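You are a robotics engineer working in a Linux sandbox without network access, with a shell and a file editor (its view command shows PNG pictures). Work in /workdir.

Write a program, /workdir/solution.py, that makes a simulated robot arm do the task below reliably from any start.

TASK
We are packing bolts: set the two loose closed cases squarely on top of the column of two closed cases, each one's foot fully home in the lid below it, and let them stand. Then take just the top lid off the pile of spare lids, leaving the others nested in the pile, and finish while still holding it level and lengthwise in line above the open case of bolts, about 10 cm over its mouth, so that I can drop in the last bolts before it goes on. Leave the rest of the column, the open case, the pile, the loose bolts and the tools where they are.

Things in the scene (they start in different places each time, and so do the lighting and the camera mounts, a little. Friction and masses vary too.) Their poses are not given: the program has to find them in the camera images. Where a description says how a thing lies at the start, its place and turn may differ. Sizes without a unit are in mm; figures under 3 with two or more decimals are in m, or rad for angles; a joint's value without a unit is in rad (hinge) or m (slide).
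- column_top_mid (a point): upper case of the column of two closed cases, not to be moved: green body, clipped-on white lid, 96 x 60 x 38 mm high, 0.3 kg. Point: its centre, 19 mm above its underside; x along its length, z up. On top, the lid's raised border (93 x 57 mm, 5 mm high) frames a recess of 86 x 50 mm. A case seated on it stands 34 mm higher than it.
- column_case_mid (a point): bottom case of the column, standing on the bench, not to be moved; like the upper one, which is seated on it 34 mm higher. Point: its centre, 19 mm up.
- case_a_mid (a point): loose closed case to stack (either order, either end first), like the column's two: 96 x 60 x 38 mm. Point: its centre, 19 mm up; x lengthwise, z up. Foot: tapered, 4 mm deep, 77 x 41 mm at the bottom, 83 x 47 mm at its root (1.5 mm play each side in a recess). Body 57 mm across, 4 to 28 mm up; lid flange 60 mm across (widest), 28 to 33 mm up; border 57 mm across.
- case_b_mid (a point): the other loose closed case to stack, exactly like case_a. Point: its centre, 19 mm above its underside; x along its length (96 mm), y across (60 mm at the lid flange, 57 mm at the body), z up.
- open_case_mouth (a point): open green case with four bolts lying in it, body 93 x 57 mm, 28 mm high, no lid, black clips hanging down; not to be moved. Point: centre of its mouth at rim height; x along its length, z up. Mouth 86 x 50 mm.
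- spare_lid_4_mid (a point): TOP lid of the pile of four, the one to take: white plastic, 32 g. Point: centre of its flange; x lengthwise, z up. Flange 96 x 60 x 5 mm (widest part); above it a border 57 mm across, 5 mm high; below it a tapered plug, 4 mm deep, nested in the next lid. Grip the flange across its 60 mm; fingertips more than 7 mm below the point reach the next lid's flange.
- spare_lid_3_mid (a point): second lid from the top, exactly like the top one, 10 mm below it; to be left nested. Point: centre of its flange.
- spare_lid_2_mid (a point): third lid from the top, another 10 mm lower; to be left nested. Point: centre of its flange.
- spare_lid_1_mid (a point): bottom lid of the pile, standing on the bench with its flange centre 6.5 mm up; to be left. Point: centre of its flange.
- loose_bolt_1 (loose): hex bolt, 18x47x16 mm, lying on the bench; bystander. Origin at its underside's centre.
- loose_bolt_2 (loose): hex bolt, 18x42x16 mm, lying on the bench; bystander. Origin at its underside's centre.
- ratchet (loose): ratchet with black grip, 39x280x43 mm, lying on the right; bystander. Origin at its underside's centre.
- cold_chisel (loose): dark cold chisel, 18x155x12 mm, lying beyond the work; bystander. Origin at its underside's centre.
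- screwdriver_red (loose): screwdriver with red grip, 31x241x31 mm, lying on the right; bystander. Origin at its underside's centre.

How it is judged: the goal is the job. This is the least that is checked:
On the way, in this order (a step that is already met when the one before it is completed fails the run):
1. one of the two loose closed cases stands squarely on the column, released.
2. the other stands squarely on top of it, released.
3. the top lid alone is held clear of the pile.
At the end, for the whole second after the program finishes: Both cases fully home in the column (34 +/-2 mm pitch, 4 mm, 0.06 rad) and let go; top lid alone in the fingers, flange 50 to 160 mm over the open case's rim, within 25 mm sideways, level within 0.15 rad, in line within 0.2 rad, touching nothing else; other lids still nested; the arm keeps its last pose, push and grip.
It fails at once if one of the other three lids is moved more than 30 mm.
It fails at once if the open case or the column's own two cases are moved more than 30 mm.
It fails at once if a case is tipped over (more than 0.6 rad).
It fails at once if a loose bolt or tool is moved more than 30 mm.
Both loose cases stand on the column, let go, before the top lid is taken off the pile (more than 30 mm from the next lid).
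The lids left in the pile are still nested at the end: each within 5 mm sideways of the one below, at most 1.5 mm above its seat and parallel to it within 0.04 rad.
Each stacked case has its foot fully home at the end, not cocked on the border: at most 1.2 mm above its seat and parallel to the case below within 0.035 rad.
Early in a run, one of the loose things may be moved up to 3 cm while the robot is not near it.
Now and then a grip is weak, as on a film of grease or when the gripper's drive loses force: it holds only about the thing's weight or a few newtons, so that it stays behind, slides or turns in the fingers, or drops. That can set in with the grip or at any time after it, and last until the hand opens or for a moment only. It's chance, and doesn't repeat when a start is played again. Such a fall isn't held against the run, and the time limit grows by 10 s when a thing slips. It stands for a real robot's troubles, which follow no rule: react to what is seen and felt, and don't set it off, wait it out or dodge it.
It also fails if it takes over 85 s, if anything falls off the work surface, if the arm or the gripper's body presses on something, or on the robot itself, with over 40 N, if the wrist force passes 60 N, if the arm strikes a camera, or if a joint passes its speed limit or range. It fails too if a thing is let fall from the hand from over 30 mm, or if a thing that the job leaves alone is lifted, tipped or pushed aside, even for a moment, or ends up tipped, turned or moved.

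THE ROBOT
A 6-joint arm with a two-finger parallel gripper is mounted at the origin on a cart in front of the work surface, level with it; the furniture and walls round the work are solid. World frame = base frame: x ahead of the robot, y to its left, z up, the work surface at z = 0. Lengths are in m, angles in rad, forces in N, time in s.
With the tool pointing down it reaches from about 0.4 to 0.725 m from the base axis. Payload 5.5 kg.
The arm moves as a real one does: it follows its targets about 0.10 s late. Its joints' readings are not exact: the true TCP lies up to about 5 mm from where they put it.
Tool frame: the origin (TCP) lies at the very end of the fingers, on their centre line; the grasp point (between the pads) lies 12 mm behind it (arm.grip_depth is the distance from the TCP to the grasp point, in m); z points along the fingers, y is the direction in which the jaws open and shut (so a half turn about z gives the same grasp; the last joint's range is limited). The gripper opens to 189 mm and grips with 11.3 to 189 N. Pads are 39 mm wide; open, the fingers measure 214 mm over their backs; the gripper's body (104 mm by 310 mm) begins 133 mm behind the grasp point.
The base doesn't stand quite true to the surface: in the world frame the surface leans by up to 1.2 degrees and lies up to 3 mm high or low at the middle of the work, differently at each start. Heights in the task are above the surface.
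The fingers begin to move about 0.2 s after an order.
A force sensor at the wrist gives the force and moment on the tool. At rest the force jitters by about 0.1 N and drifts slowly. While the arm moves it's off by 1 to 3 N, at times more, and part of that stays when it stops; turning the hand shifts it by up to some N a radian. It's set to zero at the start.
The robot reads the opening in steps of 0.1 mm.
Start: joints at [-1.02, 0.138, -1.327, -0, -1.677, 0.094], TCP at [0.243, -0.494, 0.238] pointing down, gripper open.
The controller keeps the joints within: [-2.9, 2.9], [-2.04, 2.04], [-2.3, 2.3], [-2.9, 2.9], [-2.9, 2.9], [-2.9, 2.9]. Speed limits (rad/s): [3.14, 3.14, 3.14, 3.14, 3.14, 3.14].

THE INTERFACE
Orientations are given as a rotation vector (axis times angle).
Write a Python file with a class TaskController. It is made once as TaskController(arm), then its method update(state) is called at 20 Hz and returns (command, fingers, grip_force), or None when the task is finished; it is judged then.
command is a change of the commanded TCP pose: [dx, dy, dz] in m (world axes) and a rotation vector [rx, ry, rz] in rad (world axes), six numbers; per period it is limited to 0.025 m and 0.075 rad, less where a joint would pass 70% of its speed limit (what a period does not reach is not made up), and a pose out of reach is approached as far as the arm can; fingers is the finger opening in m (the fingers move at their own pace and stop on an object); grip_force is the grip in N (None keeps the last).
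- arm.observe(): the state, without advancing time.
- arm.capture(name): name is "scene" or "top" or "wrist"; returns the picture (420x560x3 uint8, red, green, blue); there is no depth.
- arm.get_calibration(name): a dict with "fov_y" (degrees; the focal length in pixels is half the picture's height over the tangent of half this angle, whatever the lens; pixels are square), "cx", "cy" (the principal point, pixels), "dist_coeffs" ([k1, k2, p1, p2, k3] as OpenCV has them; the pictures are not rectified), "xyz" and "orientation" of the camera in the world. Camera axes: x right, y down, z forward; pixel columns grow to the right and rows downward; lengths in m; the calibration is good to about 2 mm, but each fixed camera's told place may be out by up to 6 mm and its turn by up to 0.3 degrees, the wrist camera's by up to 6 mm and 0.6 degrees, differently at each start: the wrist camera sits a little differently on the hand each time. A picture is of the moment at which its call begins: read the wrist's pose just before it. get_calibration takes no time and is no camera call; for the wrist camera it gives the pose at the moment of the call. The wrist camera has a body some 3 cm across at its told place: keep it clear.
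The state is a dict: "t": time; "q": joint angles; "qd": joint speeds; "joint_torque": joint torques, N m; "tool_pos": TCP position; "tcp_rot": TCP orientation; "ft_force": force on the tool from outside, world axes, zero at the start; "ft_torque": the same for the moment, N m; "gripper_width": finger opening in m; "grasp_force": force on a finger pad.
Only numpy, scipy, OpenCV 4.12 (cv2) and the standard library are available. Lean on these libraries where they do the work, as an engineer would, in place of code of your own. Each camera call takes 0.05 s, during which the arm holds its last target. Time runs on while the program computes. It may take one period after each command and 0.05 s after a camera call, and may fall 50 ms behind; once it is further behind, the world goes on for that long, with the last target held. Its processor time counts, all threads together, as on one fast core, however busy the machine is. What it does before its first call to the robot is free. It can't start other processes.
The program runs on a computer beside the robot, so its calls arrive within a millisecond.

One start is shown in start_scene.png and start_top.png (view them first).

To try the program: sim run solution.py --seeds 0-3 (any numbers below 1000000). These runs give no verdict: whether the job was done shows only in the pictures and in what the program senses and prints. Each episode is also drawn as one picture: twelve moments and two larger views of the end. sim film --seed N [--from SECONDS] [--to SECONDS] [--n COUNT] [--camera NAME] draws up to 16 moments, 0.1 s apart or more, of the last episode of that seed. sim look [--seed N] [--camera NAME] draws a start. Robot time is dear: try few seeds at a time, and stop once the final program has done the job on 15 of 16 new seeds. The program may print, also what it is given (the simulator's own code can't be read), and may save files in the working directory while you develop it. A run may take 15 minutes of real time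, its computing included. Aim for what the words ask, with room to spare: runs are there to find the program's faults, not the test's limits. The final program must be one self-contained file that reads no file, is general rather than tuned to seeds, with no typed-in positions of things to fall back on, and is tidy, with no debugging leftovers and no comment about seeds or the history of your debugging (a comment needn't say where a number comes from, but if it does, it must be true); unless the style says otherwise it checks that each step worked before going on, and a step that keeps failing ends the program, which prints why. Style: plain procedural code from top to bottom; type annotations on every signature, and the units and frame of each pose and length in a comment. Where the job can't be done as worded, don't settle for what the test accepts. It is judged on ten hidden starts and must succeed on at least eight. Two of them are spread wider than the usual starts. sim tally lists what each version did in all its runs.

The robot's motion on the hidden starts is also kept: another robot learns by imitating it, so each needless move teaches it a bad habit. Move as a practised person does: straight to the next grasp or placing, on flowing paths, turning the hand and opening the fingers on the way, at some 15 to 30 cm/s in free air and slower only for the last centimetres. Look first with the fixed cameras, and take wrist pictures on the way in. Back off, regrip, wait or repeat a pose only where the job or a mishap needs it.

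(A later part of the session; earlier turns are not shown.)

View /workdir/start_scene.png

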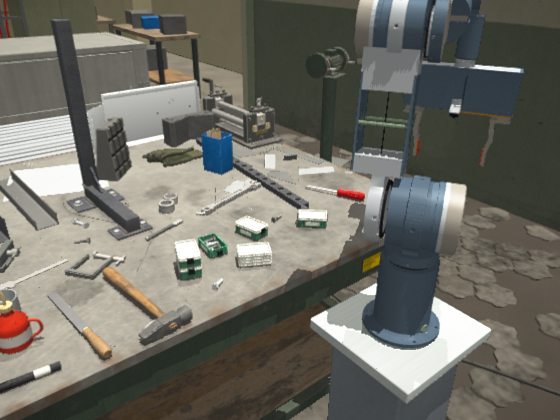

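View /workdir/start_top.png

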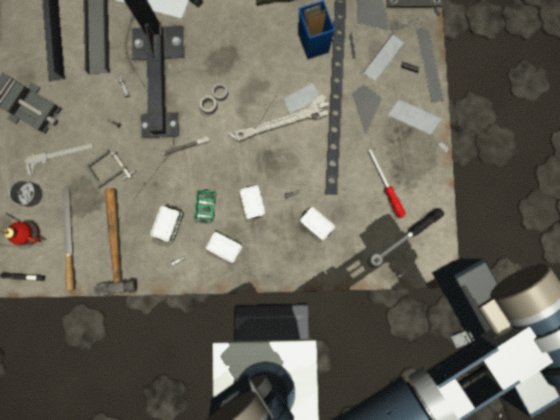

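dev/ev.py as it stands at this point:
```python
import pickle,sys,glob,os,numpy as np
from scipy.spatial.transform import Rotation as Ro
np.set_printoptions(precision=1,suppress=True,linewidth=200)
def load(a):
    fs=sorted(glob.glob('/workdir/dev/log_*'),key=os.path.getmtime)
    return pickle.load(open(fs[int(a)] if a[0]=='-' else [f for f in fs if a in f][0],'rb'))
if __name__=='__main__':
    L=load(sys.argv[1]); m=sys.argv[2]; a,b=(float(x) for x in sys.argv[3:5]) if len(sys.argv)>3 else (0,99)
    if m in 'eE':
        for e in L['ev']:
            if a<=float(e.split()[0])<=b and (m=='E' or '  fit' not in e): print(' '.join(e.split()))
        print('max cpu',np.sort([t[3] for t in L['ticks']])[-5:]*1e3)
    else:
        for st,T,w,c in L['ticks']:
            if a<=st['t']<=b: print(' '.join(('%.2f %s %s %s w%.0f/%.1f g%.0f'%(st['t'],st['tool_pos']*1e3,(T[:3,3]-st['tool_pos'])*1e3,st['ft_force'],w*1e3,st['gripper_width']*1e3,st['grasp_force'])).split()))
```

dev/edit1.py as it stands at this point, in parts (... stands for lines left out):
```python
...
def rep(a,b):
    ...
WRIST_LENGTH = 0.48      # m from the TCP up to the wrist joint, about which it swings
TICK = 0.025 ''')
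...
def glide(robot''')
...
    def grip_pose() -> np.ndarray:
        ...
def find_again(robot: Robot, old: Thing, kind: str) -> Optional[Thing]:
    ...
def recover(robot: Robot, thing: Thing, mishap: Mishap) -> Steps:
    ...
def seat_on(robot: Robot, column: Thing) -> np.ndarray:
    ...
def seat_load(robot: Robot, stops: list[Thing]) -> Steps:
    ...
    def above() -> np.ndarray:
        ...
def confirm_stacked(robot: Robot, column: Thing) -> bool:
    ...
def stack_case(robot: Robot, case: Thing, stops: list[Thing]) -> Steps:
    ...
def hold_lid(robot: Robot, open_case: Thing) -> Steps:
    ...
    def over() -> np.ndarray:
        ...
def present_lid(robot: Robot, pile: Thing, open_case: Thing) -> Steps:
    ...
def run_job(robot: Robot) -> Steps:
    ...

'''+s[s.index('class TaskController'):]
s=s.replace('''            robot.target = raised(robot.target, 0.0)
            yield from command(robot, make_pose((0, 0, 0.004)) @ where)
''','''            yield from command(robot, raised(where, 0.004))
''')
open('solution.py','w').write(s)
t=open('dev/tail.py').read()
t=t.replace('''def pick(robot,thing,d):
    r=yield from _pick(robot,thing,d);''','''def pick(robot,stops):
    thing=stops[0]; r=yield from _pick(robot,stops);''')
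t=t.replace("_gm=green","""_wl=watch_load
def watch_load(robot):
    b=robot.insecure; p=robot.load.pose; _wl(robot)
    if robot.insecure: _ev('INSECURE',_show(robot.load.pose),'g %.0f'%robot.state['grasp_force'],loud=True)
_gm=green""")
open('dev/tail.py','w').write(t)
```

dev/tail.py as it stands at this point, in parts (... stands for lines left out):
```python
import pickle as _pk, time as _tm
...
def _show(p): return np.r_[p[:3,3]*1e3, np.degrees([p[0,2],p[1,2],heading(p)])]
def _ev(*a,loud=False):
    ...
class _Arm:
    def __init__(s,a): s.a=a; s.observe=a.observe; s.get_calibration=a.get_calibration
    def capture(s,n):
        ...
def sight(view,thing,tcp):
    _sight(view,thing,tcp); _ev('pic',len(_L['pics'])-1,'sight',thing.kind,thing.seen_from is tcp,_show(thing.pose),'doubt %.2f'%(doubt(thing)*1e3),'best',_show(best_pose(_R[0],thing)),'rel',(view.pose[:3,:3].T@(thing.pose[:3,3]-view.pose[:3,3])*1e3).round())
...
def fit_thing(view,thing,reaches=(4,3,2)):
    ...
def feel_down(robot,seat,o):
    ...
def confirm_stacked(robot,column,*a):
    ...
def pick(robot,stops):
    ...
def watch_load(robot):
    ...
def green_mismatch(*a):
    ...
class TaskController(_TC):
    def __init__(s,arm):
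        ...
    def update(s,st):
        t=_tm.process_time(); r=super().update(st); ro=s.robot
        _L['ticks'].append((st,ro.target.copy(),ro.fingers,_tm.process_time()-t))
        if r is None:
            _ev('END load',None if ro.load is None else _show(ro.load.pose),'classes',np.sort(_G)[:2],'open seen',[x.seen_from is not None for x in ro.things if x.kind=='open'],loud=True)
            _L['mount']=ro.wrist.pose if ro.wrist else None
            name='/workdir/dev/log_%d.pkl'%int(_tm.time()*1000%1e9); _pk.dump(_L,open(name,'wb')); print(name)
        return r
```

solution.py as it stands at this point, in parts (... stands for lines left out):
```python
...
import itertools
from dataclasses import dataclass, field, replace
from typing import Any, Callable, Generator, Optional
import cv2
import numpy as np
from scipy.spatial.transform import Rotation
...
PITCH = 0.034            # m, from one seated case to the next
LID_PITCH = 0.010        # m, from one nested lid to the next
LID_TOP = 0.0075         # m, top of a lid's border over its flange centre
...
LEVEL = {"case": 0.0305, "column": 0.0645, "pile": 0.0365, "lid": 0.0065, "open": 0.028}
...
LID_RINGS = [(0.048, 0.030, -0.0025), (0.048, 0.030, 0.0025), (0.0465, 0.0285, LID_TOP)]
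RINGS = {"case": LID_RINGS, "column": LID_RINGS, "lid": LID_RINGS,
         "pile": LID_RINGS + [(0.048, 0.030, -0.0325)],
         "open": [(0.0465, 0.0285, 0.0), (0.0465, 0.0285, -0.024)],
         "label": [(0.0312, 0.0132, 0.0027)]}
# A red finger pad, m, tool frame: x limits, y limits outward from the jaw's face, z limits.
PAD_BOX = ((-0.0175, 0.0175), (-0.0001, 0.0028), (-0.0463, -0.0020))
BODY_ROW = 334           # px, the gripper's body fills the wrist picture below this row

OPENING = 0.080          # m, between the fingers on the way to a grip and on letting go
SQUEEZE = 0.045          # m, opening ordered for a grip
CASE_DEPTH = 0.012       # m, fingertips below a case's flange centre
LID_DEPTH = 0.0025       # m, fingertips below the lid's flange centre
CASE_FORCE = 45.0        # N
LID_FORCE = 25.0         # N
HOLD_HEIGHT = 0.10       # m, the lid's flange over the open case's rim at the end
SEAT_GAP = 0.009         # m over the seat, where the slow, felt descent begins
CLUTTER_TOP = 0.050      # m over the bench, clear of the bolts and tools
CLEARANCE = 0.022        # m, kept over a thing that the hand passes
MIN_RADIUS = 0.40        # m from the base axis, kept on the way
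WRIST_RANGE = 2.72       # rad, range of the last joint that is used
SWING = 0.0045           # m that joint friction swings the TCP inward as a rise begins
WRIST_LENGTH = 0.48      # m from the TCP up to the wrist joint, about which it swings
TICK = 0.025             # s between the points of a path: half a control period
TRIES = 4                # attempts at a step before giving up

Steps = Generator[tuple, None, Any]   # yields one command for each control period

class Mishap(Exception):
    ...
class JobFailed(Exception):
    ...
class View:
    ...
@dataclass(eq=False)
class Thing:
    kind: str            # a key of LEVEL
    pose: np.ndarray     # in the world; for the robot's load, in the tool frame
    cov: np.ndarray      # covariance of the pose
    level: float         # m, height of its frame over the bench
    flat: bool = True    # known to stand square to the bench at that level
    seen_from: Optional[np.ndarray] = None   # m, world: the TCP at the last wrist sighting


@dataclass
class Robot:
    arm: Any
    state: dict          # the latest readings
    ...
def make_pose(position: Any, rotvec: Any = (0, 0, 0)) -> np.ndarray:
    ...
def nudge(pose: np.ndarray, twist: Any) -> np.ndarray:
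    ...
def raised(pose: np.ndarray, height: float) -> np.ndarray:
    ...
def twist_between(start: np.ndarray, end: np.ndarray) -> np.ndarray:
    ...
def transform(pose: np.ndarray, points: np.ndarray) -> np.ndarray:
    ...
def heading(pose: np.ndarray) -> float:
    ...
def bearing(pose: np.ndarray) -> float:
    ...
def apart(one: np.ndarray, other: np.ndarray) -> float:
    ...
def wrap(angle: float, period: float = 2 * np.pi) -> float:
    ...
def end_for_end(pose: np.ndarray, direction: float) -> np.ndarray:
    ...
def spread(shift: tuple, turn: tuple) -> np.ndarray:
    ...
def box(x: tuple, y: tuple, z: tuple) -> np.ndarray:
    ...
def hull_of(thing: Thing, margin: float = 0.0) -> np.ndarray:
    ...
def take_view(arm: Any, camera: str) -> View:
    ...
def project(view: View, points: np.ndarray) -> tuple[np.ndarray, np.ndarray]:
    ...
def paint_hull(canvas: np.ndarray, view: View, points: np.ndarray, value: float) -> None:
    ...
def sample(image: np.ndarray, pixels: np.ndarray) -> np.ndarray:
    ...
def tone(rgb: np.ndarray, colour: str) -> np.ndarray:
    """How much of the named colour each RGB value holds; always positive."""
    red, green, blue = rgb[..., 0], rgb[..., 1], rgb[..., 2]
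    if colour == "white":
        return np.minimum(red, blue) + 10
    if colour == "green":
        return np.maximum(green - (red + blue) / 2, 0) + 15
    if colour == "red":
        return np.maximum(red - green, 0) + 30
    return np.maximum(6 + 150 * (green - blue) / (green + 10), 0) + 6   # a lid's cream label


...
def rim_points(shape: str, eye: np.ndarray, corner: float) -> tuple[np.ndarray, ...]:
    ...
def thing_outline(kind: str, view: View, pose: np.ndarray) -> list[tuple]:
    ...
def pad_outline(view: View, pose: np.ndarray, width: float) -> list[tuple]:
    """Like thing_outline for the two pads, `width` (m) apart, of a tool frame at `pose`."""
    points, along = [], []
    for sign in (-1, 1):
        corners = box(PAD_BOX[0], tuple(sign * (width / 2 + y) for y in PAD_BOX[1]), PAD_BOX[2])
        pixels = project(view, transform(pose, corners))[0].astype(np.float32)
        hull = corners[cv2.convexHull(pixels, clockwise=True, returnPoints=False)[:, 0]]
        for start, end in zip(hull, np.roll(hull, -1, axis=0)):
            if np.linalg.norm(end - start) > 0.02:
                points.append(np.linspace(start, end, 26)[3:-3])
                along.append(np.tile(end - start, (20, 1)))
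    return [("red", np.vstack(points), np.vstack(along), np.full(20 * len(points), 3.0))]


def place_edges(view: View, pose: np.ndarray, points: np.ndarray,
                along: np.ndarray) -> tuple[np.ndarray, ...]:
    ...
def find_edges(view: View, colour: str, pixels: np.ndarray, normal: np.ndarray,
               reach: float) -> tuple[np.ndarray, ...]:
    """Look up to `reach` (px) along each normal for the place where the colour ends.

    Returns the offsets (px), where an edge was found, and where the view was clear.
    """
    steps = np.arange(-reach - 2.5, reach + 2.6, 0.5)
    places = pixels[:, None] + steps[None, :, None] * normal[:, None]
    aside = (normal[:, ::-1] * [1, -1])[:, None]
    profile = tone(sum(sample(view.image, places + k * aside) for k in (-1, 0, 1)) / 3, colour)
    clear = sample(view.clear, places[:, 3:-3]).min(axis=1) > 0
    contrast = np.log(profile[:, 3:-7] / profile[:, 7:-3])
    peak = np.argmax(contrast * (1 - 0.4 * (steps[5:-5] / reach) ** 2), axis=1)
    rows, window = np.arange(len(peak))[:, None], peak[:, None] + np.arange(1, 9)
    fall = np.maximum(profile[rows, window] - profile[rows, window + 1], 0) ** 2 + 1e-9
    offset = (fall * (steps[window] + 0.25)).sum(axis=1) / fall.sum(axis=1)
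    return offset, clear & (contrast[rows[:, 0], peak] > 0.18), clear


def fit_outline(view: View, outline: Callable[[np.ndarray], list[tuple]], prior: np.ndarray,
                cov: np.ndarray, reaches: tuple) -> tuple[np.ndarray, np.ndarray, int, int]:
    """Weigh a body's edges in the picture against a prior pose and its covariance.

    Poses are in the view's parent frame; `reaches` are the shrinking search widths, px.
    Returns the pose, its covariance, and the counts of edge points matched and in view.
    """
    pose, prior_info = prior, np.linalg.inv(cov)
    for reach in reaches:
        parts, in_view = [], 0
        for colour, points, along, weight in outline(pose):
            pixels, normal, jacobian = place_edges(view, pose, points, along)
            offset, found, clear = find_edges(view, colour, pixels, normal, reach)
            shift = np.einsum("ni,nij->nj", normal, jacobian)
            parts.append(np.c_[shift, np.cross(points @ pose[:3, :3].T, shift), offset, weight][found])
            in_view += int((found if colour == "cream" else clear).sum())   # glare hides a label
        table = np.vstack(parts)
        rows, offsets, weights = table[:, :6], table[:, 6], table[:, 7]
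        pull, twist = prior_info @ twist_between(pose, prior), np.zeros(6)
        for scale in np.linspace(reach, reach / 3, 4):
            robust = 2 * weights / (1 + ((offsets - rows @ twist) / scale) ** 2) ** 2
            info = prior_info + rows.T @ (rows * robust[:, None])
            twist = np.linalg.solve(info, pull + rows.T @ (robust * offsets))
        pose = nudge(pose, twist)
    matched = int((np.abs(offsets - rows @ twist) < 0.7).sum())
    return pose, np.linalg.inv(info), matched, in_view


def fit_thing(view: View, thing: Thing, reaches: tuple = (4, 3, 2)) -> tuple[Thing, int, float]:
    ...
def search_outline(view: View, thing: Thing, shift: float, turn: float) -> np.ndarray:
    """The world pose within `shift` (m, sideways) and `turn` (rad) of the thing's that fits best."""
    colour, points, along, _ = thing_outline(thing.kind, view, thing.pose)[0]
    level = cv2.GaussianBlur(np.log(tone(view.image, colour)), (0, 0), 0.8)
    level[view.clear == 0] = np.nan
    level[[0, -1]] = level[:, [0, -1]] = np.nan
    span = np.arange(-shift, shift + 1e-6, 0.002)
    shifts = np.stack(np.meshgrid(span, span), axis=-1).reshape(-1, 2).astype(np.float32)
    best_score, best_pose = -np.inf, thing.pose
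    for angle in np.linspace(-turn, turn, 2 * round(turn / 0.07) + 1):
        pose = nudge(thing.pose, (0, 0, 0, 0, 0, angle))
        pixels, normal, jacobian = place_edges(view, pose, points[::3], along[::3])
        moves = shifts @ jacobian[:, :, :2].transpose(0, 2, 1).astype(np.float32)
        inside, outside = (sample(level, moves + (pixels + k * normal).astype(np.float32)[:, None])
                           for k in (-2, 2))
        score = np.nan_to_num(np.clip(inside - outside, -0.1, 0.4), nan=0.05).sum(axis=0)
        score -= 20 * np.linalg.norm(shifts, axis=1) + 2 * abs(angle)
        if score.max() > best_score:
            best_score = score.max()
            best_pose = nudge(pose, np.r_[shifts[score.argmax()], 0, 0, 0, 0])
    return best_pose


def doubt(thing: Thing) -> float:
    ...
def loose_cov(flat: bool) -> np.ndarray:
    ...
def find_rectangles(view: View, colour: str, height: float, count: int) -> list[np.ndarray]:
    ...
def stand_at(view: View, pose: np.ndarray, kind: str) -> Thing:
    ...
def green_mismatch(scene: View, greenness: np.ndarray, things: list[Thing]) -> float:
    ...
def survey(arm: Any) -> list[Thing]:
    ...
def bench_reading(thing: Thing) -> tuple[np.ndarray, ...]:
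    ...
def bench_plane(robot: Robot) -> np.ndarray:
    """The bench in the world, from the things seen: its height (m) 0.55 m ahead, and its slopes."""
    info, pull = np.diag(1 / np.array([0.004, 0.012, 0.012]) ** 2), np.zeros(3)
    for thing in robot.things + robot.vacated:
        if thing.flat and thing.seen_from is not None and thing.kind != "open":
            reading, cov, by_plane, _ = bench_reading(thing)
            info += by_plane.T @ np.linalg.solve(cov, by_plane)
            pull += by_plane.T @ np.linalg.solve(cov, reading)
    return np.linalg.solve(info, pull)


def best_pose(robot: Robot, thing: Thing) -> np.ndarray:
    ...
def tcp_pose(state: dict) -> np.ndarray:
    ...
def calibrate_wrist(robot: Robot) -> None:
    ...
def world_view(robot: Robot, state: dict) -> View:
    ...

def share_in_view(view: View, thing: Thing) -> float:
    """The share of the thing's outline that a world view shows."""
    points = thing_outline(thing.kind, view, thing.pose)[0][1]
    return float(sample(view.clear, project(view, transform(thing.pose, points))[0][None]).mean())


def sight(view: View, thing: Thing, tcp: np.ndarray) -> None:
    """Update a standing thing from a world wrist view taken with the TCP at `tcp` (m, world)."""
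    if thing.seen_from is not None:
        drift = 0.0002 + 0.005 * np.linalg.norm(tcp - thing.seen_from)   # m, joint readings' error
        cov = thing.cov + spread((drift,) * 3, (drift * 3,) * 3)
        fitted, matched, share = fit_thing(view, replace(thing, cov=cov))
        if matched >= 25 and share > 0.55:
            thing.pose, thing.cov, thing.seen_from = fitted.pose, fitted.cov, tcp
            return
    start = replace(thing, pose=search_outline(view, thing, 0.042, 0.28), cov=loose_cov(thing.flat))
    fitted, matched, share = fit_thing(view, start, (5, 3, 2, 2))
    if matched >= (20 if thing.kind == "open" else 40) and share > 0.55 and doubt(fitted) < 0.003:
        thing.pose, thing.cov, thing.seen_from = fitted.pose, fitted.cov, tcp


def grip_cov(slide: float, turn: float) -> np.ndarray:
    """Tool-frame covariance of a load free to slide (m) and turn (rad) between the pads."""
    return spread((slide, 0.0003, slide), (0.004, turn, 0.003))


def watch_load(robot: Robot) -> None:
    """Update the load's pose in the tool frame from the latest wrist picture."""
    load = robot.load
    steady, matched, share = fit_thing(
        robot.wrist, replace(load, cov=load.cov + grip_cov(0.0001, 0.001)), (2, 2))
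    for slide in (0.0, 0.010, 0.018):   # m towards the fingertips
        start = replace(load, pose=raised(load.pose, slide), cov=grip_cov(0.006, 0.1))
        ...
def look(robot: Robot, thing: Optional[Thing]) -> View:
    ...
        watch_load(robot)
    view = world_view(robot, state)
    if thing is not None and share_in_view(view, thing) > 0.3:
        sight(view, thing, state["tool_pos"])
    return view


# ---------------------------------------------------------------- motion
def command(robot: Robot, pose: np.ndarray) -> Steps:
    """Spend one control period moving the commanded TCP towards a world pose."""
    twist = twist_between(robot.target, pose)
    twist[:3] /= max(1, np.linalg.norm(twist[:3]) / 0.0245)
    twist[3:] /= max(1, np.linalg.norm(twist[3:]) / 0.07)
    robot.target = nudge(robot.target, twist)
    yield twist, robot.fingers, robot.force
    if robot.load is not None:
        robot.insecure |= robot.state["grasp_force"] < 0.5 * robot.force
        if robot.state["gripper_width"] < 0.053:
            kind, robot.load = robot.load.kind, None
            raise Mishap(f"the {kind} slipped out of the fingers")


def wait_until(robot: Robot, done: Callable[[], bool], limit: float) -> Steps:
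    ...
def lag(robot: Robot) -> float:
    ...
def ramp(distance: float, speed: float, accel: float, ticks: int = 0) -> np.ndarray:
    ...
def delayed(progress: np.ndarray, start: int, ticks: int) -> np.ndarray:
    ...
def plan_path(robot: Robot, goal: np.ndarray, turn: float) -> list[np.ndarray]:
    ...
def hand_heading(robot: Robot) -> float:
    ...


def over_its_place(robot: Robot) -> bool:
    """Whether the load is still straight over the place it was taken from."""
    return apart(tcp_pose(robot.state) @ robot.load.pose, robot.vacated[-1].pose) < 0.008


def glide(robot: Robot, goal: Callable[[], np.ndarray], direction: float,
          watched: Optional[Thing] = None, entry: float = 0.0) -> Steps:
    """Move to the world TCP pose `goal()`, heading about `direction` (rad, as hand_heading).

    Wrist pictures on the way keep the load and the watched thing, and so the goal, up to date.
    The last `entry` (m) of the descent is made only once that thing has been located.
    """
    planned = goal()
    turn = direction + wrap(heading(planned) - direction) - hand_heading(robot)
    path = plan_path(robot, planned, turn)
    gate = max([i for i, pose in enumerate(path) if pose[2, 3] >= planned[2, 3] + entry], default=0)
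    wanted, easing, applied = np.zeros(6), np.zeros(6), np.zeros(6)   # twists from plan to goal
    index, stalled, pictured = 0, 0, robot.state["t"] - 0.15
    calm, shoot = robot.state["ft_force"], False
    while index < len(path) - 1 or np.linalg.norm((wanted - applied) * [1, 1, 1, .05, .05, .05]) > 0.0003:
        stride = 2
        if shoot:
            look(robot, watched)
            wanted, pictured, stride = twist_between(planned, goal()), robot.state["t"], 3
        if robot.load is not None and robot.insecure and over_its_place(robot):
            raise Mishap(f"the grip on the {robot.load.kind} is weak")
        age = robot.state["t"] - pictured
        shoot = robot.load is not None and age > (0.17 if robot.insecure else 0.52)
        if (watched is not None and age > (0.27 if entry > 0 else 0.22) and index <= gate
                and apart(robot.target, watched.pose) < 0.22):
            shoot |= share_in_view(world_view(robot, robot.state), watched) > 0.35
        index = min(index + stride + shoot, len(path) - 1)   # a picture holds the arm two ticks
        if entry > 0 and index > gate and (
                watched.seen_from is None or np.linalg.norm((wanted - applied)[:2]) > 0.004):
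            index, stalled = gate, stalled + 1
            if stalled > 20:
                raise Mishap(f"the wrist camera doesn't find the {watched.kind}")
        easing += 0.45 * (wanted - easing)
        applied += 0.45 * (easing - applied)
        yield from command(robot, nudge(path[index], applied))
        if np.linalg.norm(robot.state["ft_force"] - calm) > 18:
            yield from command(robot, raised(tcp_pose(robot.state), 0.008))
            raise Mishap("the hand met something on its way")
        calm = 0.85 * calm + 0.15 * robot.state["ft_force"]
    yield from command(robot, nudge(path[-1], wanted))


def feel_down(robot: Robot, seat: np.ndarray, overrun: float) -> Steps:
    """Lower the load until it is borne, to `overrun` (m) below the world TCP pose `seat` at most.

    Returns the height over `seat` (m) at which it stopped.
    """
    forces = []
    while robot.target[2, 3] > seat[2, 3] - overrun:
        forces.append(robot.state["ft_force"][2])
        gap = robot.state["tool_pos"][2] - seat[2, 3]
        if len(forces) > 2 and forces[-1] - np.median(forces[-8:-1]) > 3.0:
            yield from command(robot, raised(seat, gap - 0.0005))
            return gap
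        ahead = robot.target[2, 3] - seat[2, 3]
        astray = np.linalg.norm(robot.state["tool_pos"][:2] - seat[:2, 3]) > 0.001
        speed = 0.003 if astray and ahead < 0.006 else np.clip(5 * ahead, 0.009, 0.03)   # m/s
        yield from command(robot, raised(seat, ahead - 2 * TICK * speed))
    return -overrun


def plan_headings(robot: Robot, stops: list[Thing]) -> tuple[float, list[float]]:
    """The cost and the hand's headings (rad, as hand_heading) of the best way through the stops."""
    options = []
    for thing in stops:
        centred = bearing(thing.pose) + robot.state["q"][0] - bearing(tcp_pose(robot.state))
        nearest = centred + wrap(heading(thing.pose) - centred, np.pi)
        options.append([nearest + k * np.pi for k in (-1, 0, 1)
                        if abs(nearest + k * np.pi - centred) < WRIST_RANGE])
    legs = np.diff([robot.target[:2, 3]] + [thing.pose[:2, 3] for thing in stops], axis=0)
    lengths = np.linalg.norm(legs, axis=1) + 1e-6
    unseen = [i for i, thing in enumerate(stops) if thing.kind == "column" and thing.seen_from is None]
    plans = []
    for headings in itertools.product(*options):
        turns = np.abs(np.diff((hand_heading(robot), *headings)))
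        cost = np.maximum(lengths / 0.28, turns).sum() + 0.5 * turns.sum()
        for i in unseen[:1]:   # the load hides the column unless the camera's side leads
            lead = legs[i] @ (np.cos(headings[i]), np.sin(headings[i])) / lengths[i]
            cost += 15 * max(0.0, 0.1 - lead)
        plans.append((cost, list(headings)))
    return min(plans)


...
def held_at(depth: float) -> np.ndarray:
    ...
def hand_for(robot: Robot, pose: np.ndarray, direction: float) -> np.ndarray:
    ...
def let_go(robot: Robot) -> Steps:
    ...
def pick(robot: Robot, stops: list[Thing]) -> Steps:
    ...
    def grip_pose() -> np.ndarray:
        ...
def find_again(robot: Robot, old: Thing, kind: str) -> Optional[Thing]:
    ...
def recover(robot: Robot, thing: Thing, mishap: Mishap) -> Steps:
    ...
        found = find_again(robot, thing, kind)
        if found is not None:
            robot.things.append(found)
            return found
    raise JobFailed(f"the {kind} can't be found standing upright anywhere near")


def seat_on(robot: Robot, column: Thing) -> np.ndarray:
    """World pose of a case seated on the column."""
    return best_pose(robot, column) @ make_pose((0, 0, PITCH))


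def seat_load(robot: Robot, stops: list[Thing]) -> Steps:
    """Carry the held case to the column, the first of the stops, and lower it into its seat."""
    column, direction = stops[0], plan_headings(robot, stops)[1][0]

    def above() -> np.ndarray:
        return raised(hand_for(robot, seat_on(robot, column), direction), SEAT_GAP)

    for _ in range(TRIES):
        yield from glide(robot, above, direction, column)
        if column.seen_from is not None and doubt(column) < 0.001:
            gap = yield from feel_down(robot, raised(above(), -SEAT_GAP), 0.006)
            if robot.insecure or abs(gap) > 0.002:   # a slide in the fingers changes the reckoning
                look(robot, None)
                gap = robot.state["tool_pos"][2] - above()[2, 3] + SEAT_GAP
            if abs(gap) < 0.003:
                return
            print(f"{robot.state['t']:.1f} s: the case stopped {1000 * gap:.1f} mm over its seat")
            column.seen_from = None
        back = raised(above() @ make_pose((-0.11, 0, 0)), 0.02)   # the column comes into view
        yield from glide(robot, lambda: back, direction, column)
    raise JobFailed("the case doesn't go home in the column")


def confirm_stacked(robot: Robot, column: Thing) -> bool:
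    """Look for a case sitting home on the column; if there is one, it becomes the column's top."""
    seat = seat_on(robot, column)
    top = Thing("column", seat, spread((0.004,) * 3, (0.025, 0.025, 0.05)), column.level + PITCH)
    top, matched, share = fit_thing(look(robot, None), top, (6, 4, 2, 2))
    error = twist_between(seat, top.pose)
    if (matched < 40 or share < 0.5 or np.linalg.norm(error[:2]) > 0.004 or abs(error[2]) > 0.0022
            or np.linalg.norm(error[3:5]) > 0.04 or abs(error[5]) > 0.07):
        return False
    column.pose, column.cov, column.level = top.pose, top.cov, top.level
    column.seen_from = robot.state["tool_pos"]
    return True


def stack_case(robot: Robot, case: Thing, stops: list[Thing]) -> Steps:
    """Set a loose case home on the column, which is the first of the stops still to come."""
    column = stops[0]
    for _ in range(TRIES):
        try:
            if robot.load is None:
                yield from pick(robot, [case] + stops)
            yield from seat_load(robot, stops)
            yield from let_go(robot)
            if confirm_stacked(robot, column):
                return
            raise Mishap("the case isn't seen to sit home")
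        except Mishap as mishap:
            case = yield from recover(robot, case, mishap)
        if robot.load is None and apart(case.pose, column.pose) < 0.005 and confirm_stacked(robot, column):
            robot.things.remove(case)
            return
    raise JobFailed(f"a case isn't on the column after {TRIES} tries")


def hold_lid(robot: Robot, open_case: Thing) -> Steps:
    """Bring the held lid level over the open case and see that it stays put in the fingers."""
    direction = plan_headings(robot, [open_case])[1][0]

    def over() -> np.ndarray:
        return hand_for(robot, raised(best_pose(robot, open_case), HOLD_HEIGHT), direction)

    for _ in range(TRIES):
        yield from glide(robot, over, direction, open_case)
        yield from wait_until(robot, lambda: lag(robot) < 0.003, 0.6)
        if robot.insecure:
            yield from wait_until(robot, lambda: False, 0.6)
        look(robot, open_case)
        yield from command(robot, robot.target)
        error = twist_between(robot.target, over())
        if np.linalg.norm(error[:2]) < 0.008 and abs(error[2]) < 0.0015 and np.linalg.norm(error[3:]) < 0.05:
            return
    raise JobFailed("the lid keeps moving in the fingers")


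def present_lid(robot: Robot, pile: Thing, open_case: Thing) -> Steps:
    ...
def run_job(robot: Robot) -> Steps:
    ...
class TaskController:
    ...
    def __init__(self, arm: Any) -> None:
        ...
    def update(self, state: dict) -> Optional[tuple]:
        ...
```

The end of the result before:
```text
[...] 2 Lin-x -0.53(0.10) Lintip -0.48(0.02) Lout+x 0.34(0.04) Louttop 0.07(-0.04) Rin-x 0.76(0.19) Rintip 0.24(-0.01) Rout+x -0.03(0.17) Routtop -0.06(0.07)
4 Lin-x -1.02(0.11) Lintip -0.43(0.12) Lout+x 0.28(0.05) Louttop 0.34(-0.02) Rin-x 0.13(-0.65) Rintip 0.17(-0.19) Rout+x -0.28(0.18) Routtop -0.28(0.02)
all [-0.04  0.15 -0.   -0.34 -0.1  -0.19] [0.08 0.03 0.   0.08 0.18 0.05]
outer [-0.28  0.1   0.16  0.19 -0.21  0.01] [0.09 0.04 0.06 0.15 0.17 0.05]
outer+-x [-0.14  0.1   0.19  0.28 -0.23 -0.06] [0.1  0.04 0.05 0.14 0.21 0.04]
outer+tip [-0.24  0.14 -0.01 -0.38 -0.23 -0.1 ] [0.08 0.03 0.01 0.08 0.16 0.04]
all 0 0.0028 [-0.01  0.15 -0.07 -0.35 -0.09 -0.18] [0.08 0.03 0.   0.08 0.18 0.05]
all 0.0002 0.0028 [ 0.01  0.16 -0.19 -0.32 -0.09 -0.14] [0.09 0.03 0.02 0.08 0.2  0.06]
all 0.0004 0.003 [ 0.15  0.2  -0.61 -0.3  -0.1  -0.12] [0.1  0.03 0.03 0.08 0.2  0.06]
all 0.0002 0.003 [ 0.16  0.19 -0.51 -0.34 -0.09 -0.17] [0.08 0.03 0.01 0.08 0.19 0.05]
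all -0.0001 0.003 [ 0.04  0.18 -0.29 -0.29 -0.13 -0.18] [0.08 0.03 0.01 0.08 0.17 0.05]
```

```bash
cd /workdir; cat > dev/edit2.py <<'E'
s=open('solution.py').read()
def rep(a,b):
    global s
    assert s.count(a)==1,a
    s=s.replace(a,b)
def block(start,end,new):
    global s
    a=s.index(start); b=s.index(end,a); s=s[:a]+new+s[b:]
rep('SWING = 0.0045 ','SWING = 0.006  ')
rep('LID_DEPTH = 0.0025 ','LID_DEPTH = 0.003  ')
rep('''    return np.maximum(6 + 150 * (green - blue) / (green + 10), 0) + 6   # a lid's cream label''',
'''    return np.exp(5 * np.clip((green - blue) / (green + 10), -0.1, 0.3))   # a lid's cream label''')
rep('''            if np.linalg.norm(end - start) > 0.02:
''','''            # Only the long edges at a pad's back are sharp: its face is toothed.
            if np.linalg.norm(end - start) > 0.02 and min(abs(start[1]), abs(end[1])) > width / 2:
''')
rep('''    profile = tone(sum(sample(view.image, places + k * aside) for k in (-1, 0, 1)) / 3, colour)
    clear = sample(view.clear, places[:, 3:-3]).min(axis=1) > 0
''','''    rgb = sum(sample(view.image, places + k * aside) for k in (-1, 0, 1)) / 3
    profile, clear = tone(rgb, colour), sample(view.clear, places[:, 3:-3]).min(axis=1) > 0
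    if colour == "cream":   # this faint edge is lost in glare and at the border of a shadow
        brightest = rgb[..., 1].max(axis=1)
        clear &= (brightest < 248) & (brightest < 1.25 * rgb[..., 1].min(axis=1))
''')
rep('''int((found if colour == "cream" else clear).sum())   # glare hides a label''','''int((found if colour == "cream" else clear).sum())''')
block('''    colour, points, along, _ = thing_outline(thing.kind, view, thing.pose)[0]''','''        score -= 20''','''    colour = "green" if thing.kind == "open" else "white"
    eye = transform(np.linalg.inv(thing.pose), view.pose[:3, 3])
    points, along, _ = rim_points("open" if thing.kind == "open" else "lid", eye, 0.008)
    level = cv2.GaussianBlur(np.log(tone(view.image, colour)), (0, 0), 0.8)
    # A lid is white all over, which tells its edge from that of a lower lid beyond a green band.
    inner = level.copy() if thing.kind == "open" else cv2.erode(level, np.ones((3, 3))) + 0.1
    level[view.clear == 0] = np.nan
    level[[0, -1]] = level[:, [0, -1]] = np.nan
    span = np.arange(-shift, shift + 1e-6, 0.002)
    shifts = np.stack(np.meshgrid(span, span), axis=-1).reshape(-1, 2).astype(np.float32)
    best_score, best_pose = -np.inf, thing.pose
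    for angle in np.linspace(-turn, turn, 2 * round(turn / 0.07) + 1):
        pose = nudge(thing.pose, (0, 0, 0, 0, 0, angle))
        pixels, normal, jacobian = place_edges(view, pose, points[::3], along[::3])
        moves = shifts @ jacobian[:, :, :2].transpose(0, 2, 1).astype(np.float32)
        deep, inside, outside = (
            sample(chart, moves + (pixels + k * normal).astype(np.float32)[:, None])
            for chart, k in ((inner, -2 if thing.kind == "open" else -6), (level, -2), (level, 2)))
        step = np.clip(np.minimum(deep, inside) - outside, -0.1, 0.4)
        score = np.nan_to_num(step, nan=0.05).sum(axis=0)
''')
block('def sight(','def grip_cov','''def sight(view: View, thing: Thing, tcp: np.ndarray) -> None:
    """Update a standing thing from a world wrist view taken with the TCP at `tcp` (m, world)."""
    rough = replace(thing, cov=4 * loose_cov(thing.flat))
    seen, matched, share = fit_thing(view, rough) if thing.sighted else (rough, 0, 0.0)
    window = (0.012, 0.0) if share > 0.55 else (0.042, 0.28)
    fresh, matched_fresh, share_fresh = fit_thing(
        view, replace(rough, pose=search_outline(view, thing, *window)), (5, 3, 2, 2))
    enough = 20 if thing.kind == "open" else 35
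    if matched_fresh > max(1.1 * matched + 3, enough) and share_fresh > 0.6 and doubt(fresh) < 0.003:
        seen = fresh
        if not thing.sighted or apart(fresh.pose, thing.pose) > 0.003:
            thing.pose, thing.cov = fresh.pose, loose_cov(thing.flat)
    elif matched < enough or share < 0.6:
        return
    # The errors of the joint readings and the camera's mount grow with the distance to the thing.
    error = 0.0002 + 0.005 * np.linalg.norm(tcp - thing.pose[:3, 3])   # m
    gain = thing.cov @ np.linalg.inv(thing.cov + seen.cov + spread((error,) * 3, (0.005, 0.005, 0.003)))
    thing.pose = nudge(thing.pose, gain @ twist_between(thing.pose, seen.pose))
    thing.cov, thing.sighted = thing.cov - gain @ thing.cov, True


''')
rep('''    seen_from: Optional[np.ndarray] = None   # m, world: the TCP at the last wrist sighting''','''    sighted: bool = False   # located by the wrist camera''')
rep('''thing.flat and thing.seen_from is not None and''','''thing.flat and thing.sighted and''')
block('def grip_cov','# ---------------------------------------------------------------- motion','''def grip_cov(slide: float, pitch: float, roll: float) -> np.ndarray:
    """Tool-frame covariance of a load that may slide (m), pitch and roll (rad) between the pads."""
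    return spread((slide, 0.0001 + 0.05 * slide, slide), (roll, pitch, 0.001 + 0.05 * roll))


def watch_load(robot: Robot) -> None:
    """Update the load's pose in the tool frame from the latest wrist picture."""
    load = robot.load
    play = grip_cov(0.0005, 0.01, 0.02) if robot.insecure else grip_cov(0.0001, 0.001, 0.001)
    steady, matched, share = fit_thing(robot.wrist, replace(load, cov=load.cov + play), (2, 2))
    load.sighted = False
    for slide, pitch in ((0, 0), (0.01, 0), (0.018, 0), (0.003, 0.35), (0.003, -0.35)):   # m, rad
        start = replace(load, pose=nudge(load.pose, (0, 0, slide, 0, pitch, 0)),
                        cov=grip_cov(0.006, 0.1, 0.08))
        moved, matched_moved, share_moved = fit_thing(robot.wrist, start, (10, 6, 3, 2, 2))
        if share_moved > 0.65 and matched_moved > 1.15 * matched + 5:
            robot.load, robot.insecure = replace(moved, sighted=True), True
            return
        if share > 0.6:
            robot.load = replace(steady, sighted=True)
            return


def look(robot: Robot, things: list[Thing]) -> View:
    """Take a wrist picture, update the load and the given things, and return the world view."""
    state = robot.arm.observe()
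    robot.wrist.image = robot.arm.capture("wrist").astype(np.float32)
    if robot.load is not None:
        watch_load(robot)
    view = world_view(robot, state)
    for thing in things:
        if share_in_view(view, thing) > 0.3:
            sight(view, thing, state["tool_pos"])
    return view


''')
rep('''    twist[3:] /= max(1, np.linalg.norm(twist[3:]) / 0.07)
''','''    twist[3:] /= max(1, np.linalg.norm(twist[3:]) / 0.07)
    wrist_turn = twist[5] - bearing(nudge(robot.target, twist)) + bearing(robot.target)
    twist /= max(1, abs(wrist_turn) / 0.095)   # keeps the last joint under the controller's limit
''')
rep('< 0.5 * robot.force\n','< 0.85 * robot.force\n')
rep('''def ramp(''','''def settle(robot: Robot, tolerance: float) -> Steps:
    """Wait until the TCP is within `tolerance` (m) of its commanded place."""
    if not (yield from wait_until(robot, lambda: lag(robot) < tolerance, 1.0)):
        robot.target = tcp_pose(robot.state)
        raise Mishap("the arm doesn't reach its pose")


def backed_off(pose: np.ndarray, distance: float, height: float) -> np.ndarray:
    """A world TCP pose at `height` (m), `distance` (m) back so that the camera is over `pose`."""
    direction = heading(pose)
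    place = pose[:2, 3] - distance * np.array([np.cos(direction), np.sin(direction)])
    place *= np.clip(np.hypot(*place), 0.36, 0.75) / np.hypot(*place)
    return make_pose((*place, height), (0, 0, direction)) @ make_pose((0, 0, 0), (np.pi, 0, 0))


def ramp(''')
block('def glide(','def feel_down','''def picture_due(robot: Robot, watched: list[Thing], age: float) -> bool:
    """Whether to take a wrist picture, `age` (s) after the last one."""
    if robot.load is not None and age > (0.17 if robot.insecure else 0.52):
        return True
    near = [thing for thing in watched if apart(robot.target, thing.pose) < 0.22
            and (thing is watched[0] or not thing.sighted)]
    if not near or age < (0.27 if robot.load is None else 0.17):
        return False
    view = world_view(robot, robot.state)
    return any(share_in_view(view, thing) > 0.35 for thing in near)


def glide(robot: Robot, goal: Callable[[], np.ndarray], direction: float, watched: list[Thing],
          entry: float = 0.0) -> Steps:
    """Move to the world TCP pose `goal()`, heading about `direction` (rad, as hand_heading).

    Wrist pictures on the way keep the load and the watched things, and so the goal, up to date.
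    The last `entry` (m) of the descent is made only once the first of them has been located.
    """
    planned = goal()
    turn = direction + wrap(heading(planned) - direction) - hand_heading(robot)
    path = plan_path(robot, planned, turn)
    gate = max([i for i, pose in enumerate(path) if pose[2, 3] >= planned[2, 3] + entry], default=0)
    wanted, easing, applied = np.zeros(6), np.zeros(6), np.zeros(6)   # twists from plan to goal
    index, stalled, pictured = 0, 0, robot.state["t"] - 0.15
    calm, shoot = robot.state["ft_force"], False
    while index < len(path) - 1 or np.abs((wanted - applied) * [1, 1, 1, 0.05, 0.05, 0.05]).max() > 0.0005:
        stride = 2
        if shoot:
            look(robot, watched)
            wanted, pictured, stride = twist_between(planned, goal()), robot.state["t"], 3
        if robot.load is not None and robot.insecure and over_its_place(robot):
            raise Mishap(f"the grip on the {robot.load.kind} is weak")
        shoot = index <= gate and picture_due(robot, watched, robot.state["t"] - pictured)
        index = min(index + stride + shoot, len(path) - 1)   # a picture holds the arm for two ticks
        if entry > 0 and index > gate and (
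                not watched[0].sighted or np.linalg.norm((wanted - applied)[:2]) > 0.004):
            index, stalled = gate, stalled + 1
            if stalled > 20:
                raise Mishap(f"the wrist camera doesn't find the {watched[0].kind}")
        easing += 0.45 * (wanted - easing)
        applied += 0.45 * (easing - applied)
        yield from command(robot, nudge(path[index], applied))
        jolt = robot.state["ft_force"] - calm   # N, world
        if max(np.hypot(*jolt[:2]), jolt[2]) > 16:
            yield from command(robot, raised(tcp_pose(robot.state), 0.008))
            raise Mishap("the hand met something on its way")
        calm = calm + 0.15 * jolt
    robot.target = robot.target if np.allclose(wanted, applied) else robot.target
    yield from command(robot, nudge(path[-1], wanted))


''')
rep('''    robot.target = robot.target if np.allclose(wanted, applied) else robot.target
''','')
rep('gap - 0.0005','gap - 0.0002')
rep('''def plan_headings''','''def blind_share(start: np.ndarray, end: np.ndarray, headings: tuple[float, float]) -> float:
    """0 if a carry shows its end point to the wrist camera for long enough, up to 1 if never.

    The start and end are world places (x, y in m); the hand's headings there are in rad.
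    """
    part = np.linspace(0, 1, 16)
    angle = headings[0] + np.minimum(part / 0.85, 1) * (headings[1] - headings[0])
    x, y = np.outer(end - start, 1 - part)
    ahead, aside = x * np.cos(angle) + y * np.sin(angle), np.abs(y * np.cos(angle) - x * np.sin(angle))
    shown = (np.hypot(x, y) < 0.21) & (ahead < 0.17) & ((ahead > 0.07) | (ahead > -0.01) & (aside > 0.09))
    return max(0.0, 1 - shown.mean() * np.linalg.norm(end - start) / 0.05)


def plan_headings''')
block('''    legs = np.diff([robot.target''','''        plans.append''','''    places = np.array([robot.target[:2, 3]] + [thing.pose[:2, 3] for thing in stops])
    lengths = np.linalg.norm(np.diff(places, axis=0), axis=1)
    unseen = [i for i, thing in enumerate(stops) if thing.kind == "column" and not thing.sighted]
    plans = []
    for headings in itertools.product(*options):
        angles = (hand_heading(robot), *headings)
        turns = np.abs(np.diff(angles))
        cost = np.maximum(lengths / 0.28, turns).sum() + 0.5 * turns.sum()   # about s
        for i in unseen[:1]:   # the load hides the column from some sides
            cost += 6 * blind_share(places[i], places[i + 1], angles[i:i + 2])
''')
block('def pick(','def seat_on','''def room_for_fingers(robot: Robot, thing: Thing) -> tuple[float, float]:
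    """Where along a fallen thing to grip it (m, its frame), and the opening (m) that fits there."""
    for shift, opening in itertools.product((0, 0.01, -0.01, 0.02, -0.02, 0.03, -0.03), (OPENING, 0.068)):
        backs = (0.03, opening / 2 + 0.0145)
        tips = transform(thing.pose, box(tuple(shift + np.linspace(-0.021, 0.021, 7)),
                                         (*backs, *np.negative(backs)), (-CASE_DEPTH,)))
        others = [transform(np.linalg.inv(other.pose), tips) for other in robot.things
                  if other is not thing and other.pose[2, 3] > thing.pose[2, 3] - 0.008]
        if not any(np.all(np.abs(points[:, :2]) < (0.049, 0.030), axis=1).any() for points in others):
            return shift, opening
    raise JobFailed(f"the {thing.kind} lies too close to another thing for the fingers")


def pick(robot: Robot, stops: list[Thing]) -> Steps:
    """Go to the first of the stops, a case or a lid, and grip it by its flange."""
    thing, direction = stops[0], plan_headings(robot, stops)[1][0]
    kind = "case" if thing.kind == "case" else "lid"
    depth, robot.force = (CASE_DEPTH, CASE_FORCE) if kind == "case" else (LID_DEPTH, LID_FORCE)
    shift, robot.fingers = (0.0, OPENING) if thing.flat else room_for_fingers(robot, thing)

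    def grip_pose() -> np.ndarray:
        spot = best_pose(robot, thing) @ make_pose((shift, 0, 0))
        return end_for_end(spot, direction) @ np.linalg.inv(held_at(depth))

    def in_hand() -> np.ndarray:   # the flange's centre, m, tool frame
        return (np.linalg.inv(tcp_pose(robot.state)) @ best_pose(robot, thing))[:3, 3]

    yield from glide(robot, grip_pose, direction, stops[:2], depth + LID_TOP + 0.010)
    look(robot, [thing])
    yield from command(robot, grip_pose())
    yield from settle(robot, 0.007 if kind == "case" else 0.0025)
    if -in_hand()[2] > depth + 0.002:
        raise Mishap(f"the fingers reach too far down the {kind}")
    robot.fingers = SQUEEZE
    gripped = yield from wait_until(robot, lambda: robot.state["grasp_force"] > 0.9 * robot.force, 0.7)
    if not gripped or not 0.055 < robot.state["gripper_width"] < 0.063:
        raise Mishap(f"the fingers didn't close firmly on the {kind}'s flange")
    pose = make_pose(in_hand() * (1, 0, 1)) @ held_at(0.0)
    robot.load = Thing(kind, pose, grip_cov(0.001, 0.01 if thing.flat else 0.03, 0.004), LEVEL[kind])
    robot.insecure = False
    robot.things.remove(thing)
    robot.vacated.append(thing)


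def find_again(robot: Robot, old: Thing, kind: str) -> Optional[Thing]:
    """Search a wrist picture for a case or lid: where it stood, on the bench, on other things."""
    view = look(robot, [])
    bench = bench_plane(robot) @ (1, robot.target[0, 3] - 0.55, robot.target[1, 3])   # m, world
    levels = [LEVEL[kind]] + [thing.level + 0.0035 + LEVEL[kind] for thing in robot.things]
    guesses = itertools.chain(
        [Thing(old.kind, search_outline(view, old, 0.042, 0.28), loose_cov(False), old.level, False)],
        (Thing(kind, pose, loose_cov(False), level, False)
         for level in levels for pose in find_rectangles(view, "white", bench + level, 4)))
    for guess in guesses:
        guess.pose = search_outline(view, guess, 0.008, 0.14)
        found, matched, share = fit_thing(view, guess, (8, 5, 3, 2, 2))
        other = any(thing.kind != "open" and apart(found.pose, thing.pose) < 0.045
                    and found.pose[2, 3] < thing.pose[2, 3] + 0.7 * LEVEL[kind] for thing in robot.things)
        if (matched >= 60 and share > 0.65 and doubt(found) < 0.002 and not other
                and -0.008 < found.pose[2, 3] - guess.pose[2, 3] < 0.02):
            return replace(found, cov=4 * found.cov, sighted=True)
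    return None


def put_back(robot: Robot, thing: Thing) -> Steps:
    """Lower a load that has just been lifted onto the place it came from."""
    try:
        yield from command(robot, raised(tcp_pose(robot.state), 0.004))
        yield from wait_until(robot, lambda: lag(robot) < 0.003, 0.3)
        look(robot, [])
        back = hand_for(robot, best_pose(robot, thing), heading(robot.target))
        if robot.load.sighted and robot.state["tool_pos"][2] > back[2, 3] + 0.003:
            yield from feel_down(robot, back, 0.001)
    except Mishap as mishap:
        print(f"{robot.state['t']:.1f} s: {mishap}")


def recover(robot: Robot, thing: Thing, mishap: Mishap) -> Steps:
    """After a mishap with a case or lid: put it back if just lifted, and find it if not held.

    Returns the thing as it now stands, or unchanged if it is still in the hand.
    """
    print(f"{robot.state['t']:.1f} s: {mishap}")
    where = tcp_pose(robot.state)
    if robot.load is not None:
        if not (robot.insecure and over_its_place(robot)):
            return thing
        yield from put_back(robot, thing)
    yield from let_go(robot)
    kind = "case" if thing.kind == "case" else "lid"
    robot.things = [other for other in robot.things if other is not thing]
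    for height in (None, 0.17, 0.24):   # m, world: from here, then with the camera over the spot
        if height is not None:
            yield from glide(robot, lambda: backed_off(where, 0.06, height), hand_heading(robot), [])
        yield from wait_until(robot, lambda: lag(robot) < 0.003, 0.4)
        found = find_again(robot, thing, kind)
        if found is not None:
            robot.things.append(found)
            return found
    raise JobFailed(f"the {kind} can't be found standing upright anywhere near")


''')
block('''    for _ in range(TRIES):
        yield from glide(robot, above''','''    raise JobFailed("the case doesn't go''','''    for _ in range(TRIES):
        yield from glide(robot, above, direction, [column])
        if column.sighted and doubt(column) < 0.0015:
            yield from settle(robot, 0.010)
            gap = yield from feel_down(robot, raised(above(), -SEAT_GAP), 0.006)
            if robot.insecure or abs(gap) > 0.002:   # a slide in the fingers changes the reckoning
                look(robot, [])
                gap = robot.state["tool_pos"][2] - above()[2, 3] + SEAT_GAP
            if -0.004 < gap < 0.0028:
                return
            print(f"{robot.state['t']:.1f} s: the case stopped {1000 * gap:.1f} mm over its seat")
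            column.sighted = False
        back = backed_off(above(), 0.10, above()[2, 3] + 0.025)
        yield from glide(robot, lambda: back, direction, [column])
''')
rep('look(robot, None), top','look(robot, []), top')
rep('''> 0.004 or abs(error[2]) > 0.0022
''','''> 0.004
            or not -0.0045 < error[2] < 0.0022
''')
rep('''    column.pose, column.cov, column.level = top.pose, top.cov, top.level
    column.seen_from = robot.state["tool_pos"]
''','''    column.pose, column.level = top.pose, top.level
    column.cov = top.cov + spread((0.0003,) * 3, (0.005, 0.005, 0.003))
''')
block('''        yield from glide(robot, over, direction, open_case)''','''    raise JobFailed("the lid keeps''','''        yield from glide(robot, over, direction, [open_case])
        yield from settle(robot, 0.004)
        if robot.insecure:   # long enough for a creeping lid to show
            yield from wait_until(robot, lambda: False, 0.5)
        before = robot.load.pose
        look(robot, [open_case])
        yield from command(robot, robot.target)
        slid, error = twist_between(before, robot.load.pose), twist_between(robot.target, over())
        if ((robot.load.sighted or not robot.insecure) and np.linalg.norm(slid[:3]) < 0.0015
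                and np.linalg.norm(error[:3]) < 0.01 and np.linalg.norm(error[3:]) < 0.06):
            return
''')
rep('"the lid keeps moving in the fingers"','"the lid isn\'t seen to lie still and level in the fingers"')
open('solution.py','w').write(s)
t=open('dev/tail.py').read()
t=t.replace("_sight(view,thing,tcp); _ev(","c0=thing.cov; _sight(view,thing,tcp); _ev(").replace('thing.seen_from is tcp','thing.cov is not c0').replace('x.seen_from is not None','x.sighted')
open('dev/tail.py','w').write(t)
E
python3 dev/edit2.py; grep -n seen_from solution.py
cat > dev/replay.py <<'E'
# replay the seed-3 pictures through the revised vision
import sys; sys.path.insert(0,'/workdir/dev'); sys.path.insert(0,'/workdir')
from ev import *; import solution as S, time
class A:
    def __init__(s,p): s.p=p
    def get_calibration(s,n): return s.p[2]
    def capture(s,n): return s.p[3]
    def observe(s): return s.p[1]
def show(p): return np.r_[p[:3,3]*1e3, np.degrees([p[0,2],p[1,2],S.heading(p)])]
ft=S.fit_thing; F=[]
def f2(*a): r=ft(*a); F.append('%d/%.2f'%r[1:]); return r
S.fit_thing=f2
for a,col,t0,t1 in (('224302874',(.687,.172,-4),2.7,12.7),('224320351',(.426,-.095,102.6),4.4,11)):
    L=load(a); a0=A(L['pics'][2]); r=S.Robot(a0,a0.observe(),None); S.calibrate_wrist(r)
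    c=S.Thing('column',S.make_pose((*col[:2],.0645),(0,0,np.radians(col[2]))),S.loose_cov(True),.0645)
    r.load=S.Thing('case',S.held_at(.0113),S.grip_cov(.001,.01,.004),.0305)
    for i,p in enumerate(L['pics']):
        if t0<p[1]['t']<t1:
            if i==18 and a=='224302874': c.sighted=False
            a0.p=p; F.clear(); t=time.time(); S.look(r,[c]); print(i,'%.0fms'%((time.time()-t)*1e3),show(r.load.pose),r.insecure,'|',c.sighted,show(c.pose),'%.2f'%(S.doubt(c)*1e3),*F)
E
python3 dev/replay.py | tr -s ' '
```

```text
6 15ms [ -0.4 -0.1 -11.4 -0.3 0.1 0. ] False | False [687. 172. 64.5 0. 0. -4. ] 10.00 96/0.87 97/0.88
7 13ms [ -0.4 -0.1 -11.5 -0.3 0.1 0.1] False | False [687. 172. 64.5 0. 0. -4. ] 10.00 104/0.95 104/0.95
8 14ms [ -0.4 -0.1 -11.4 -0.4 0.2 0. ] False | False [687. 172. 64.5 0. 0. -4. ] 10.00 100/0.91 101/0.92
9 59ms [ -0.4 -0.1 -11.4 -0.4 0.2 0. ] False | True [680.7 169. 62.1 -0.5 0.5 -4.4] 1.50 85/0.77 85/0.77 95/0.97
10 57ms [-0.4 -0.2 -7.7 -0.4 7.9 0. ] True | True [680.7 169. 62.1 -0.5 0.5 -4.4] 1.50 48/0.44 81/0.74 33/0.51 33/0.51
11 12ms [-0.3 -0.2 -7.7 -0.4 8.3 0.1] True | True [680.7 169. 62.1 -0.5 0.5 -4.4] 1.50 87/0.79 87/0.79
12 11ms [-0.3 -0.2 -7.7 -0.5 8.3 0.1] True | True [680.7 169. 62.1 -0.5 0.5 -4.4] 1.50 87/0.79 87/0.79
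13 12ms [-0.3 -0.2 -7.7 -0.9 8.4 0.1] True | True [680.7 169. 62.1 -0.5 0.5 -4.4] 1.50 87/0.79 87/0.79
14 12ms [-0.3 -0.2 -7.8 -1.1 8.5 0.1] True | True [680.7 169. 62.1 -0.5 0.5 -4.4] 1.50 89/0.81 89/0.81
15 11ms [-0.3 -0.2 -7.8 -0.6 8.4 0.1] True | True [680.7 169. 62.1 -0.5 0.5 -4.4] 1.50 88/0.80 88/0.80
16 11ms [-0.3 -0.2 -7.7 -0.4 8.5 0.1] True | True [680.7 169. 62.1 -0.5 0.5 -4.4] 1.50 77/0.70 77/0.70
17 11ms [-0.3 -0.2 -7.8 -0.4 8.4 0.1] True | True [680.7 169. 62.1 -0.5 0.5 -4.4] 1.50 83/0.75 86/0.78
18 49ms [-0.3 -0.2 -7.8 -0.5 8.5 0.1] True | False [680.7 169. 62.1 -0.5 0.5 -4.4] 1.50 84/0.76 84/0.76 37/0.97
19 51ms [-0.4 -0.2 -7.7 -0.3 8.5 0.1] True | True [681. 167.9 61.6 0.4 0.8 -4.6] 0.78 86/0.78 86/0.78 84/0.90
20 28ms [-0.3 -0.2 -7.6 -0.3 8.5 0.1] True | True [681. 167.9 61.1 0.5 0.7 -4.6] 0.57 89/0.81 89/0.81 87/0.87 87/0.87
21 24ms [-0.4 -0.2 -7.6 -0.3 8.6 0.1] True | True [681. 167.9 61.1 0.6 0.6 -4.6] 0.46 85/0.77 85/0.77 88/0.88 88/0.88
22 24ms [-0.4 -0.2 -7.6 -0.3 8.4 0.1] True | True [681. 167.9 61.5 0.5 0.6 -4.6] 0.46 86/0.78 87/0.79 35/0.88 35/0.88
23 11ms [-0.4 -0.2 -7.6 -0.3 8.5 0.1] True | True [681. 167.9 61.5 0.5 0.6 -4.6] 0.46 89/0.81 89/0.81
24 11ms [-0.4 -0.2 -7.6 -0.5 8. 0. ] True | True [681. 167.9 61.5 0.5 0.6 -4.6] 0.46 98/0.89 98/0.89
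25 11ms [-0.4 -0.2 -7.6 -0.5 7.7 0. ] True | True [681. 167.9 61.5 0.5 0.6 -4.6] 0.46 97/0.88 97/0.88
26 11ms [-0.4 -0.2 -7.6 -0.3 7.9 0. ] True | True [681. 167.9 61.5 0.5 0.6 -4.6] 0.46 97/0.88 98/0.89
27 24ms [-0.4 -0.2 -7.6 -0.3 8.3 0. ] True | True [681. 167.9 61.5 0.5 0.6 -4.6] 0.46 93/0.85 93/0.85 30/0.97 31/0.94
28 32ms [-0.4 -0.2 -7.6 -0.2 8.2 -0. ] True | True [681. 167.9 61.5 0.5 0.7 -4.6] 0.40 94/0.85 94/0.85 85/0.94 85/0.94
29 25ms [-0.4 -0.2 -7.7 -0.2 8.7 0. ] True | True [681. 167.9 61.2 0.5 0.7 -4.6] 0.36 92/0.84 93/0.85 85/0.85 86/0.86
30 25ms [-0.3 -0.2 -7.6 -0.2 8.6 0. ] True | True [681. 168. 61.1 0.4 0.6 -4.7] 0.32 96/0.87 96/0.87 87/0.97 87/0.97
31 25ms [-0.4 -0.2 -7.6 -0.2 8.6 0. ] True | True [681. 168. 61.1 0.4 0.6 -4.7] 0.32 101/0.92 101/0.92 29/0.97 31/0.97
32 12ms [-0.4 -0.2 -7.7 -0.2 8.6 0.1] True | True [681. 168. 61.1 0.4 0.6 -4.7] 0.32 102/0.93 102/0.93
33 13ms [-0.4 -0.2 -7.7 -0.5 8.6 0.1] True | True [681. 168. 61.1 0.4 0.6 -4.7] 0.32 97/0.88 98/0.89
6 13ms [ -0.2 -0.2 -12.3 0.4 0.1 0. ] False | False [426. -95. 64.5 0. 0. 102.6] 10.00 95/0.86 101/0.92
7 51ms [ -0.3 -0.3 -12. 0.6 0.1 0. ] False | False [426. -95. 64.5 0. 0. 102.6] 10.00 89/0.81 87/0.79 33/0.82
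8 51ms [ -0.3 -0.2 -11.9 0.7 0.2 0. ] False | True [416.5 -98.6 60.8 -0.6 -0.1 102.5] 1.19 90/0.82 91/0.83 62/0.63
9 25ms [ -0.4 -0.2 -11.9 0.8 0.2 0. ] False | True [417.3 -98.7 61.5 -0.7 -0.2 102.6] 0.65 95/0.86 94/0.85 41/0.72 41/0.72
10 13ms [ -0.4 -0.2 -11.9 0.9 0.3 0. ] False | True [417.3 -98.7 61.5 -0.7 -0.2 102.6] 0.65 100/0.91 100/0.91
11 12ms [ -0.4 -0.2 -11.9 0.9 0.3 0. ] False | True [417.3 -98.7 61.5 -0.7 -0.2 102.6] 0.65 94/0.85 95/0.86
12 24ms [ -0.4 -0.2 -11.8 1. 0.4 -0. ] False | True [417.2 -98. 60.7 -0.6 -0.2 102.8] 0.45 92/0.84 92/0.84 42/0.65 43/0.66
13 22ms [ -0.4 -0.2 -11.8 1. 0.4 -0. ] False | True [417.2 -98. 60.5 -0.7 -0.1 103.1] 0.39 91/0.83 90/0.82 84/0.84 84/0.84
14 23ms [ -0.4 -0.2 -11.7 1.1 0.5 -0. ] False | True [417.2 -98. 60.3 -0.7 -0.1 103.2] 0.36 92/0.84 92/0.84 85/0.85 85/0.85
15 26ms [ -0.4 -0.2 -11.7 1.1 0.6 -0. ] False | True [417.3 -98.2 60.2 -0.6 -0.1 103.3] 0.31 92/0.84 95/0.86 59/0.76 59/0.76
```

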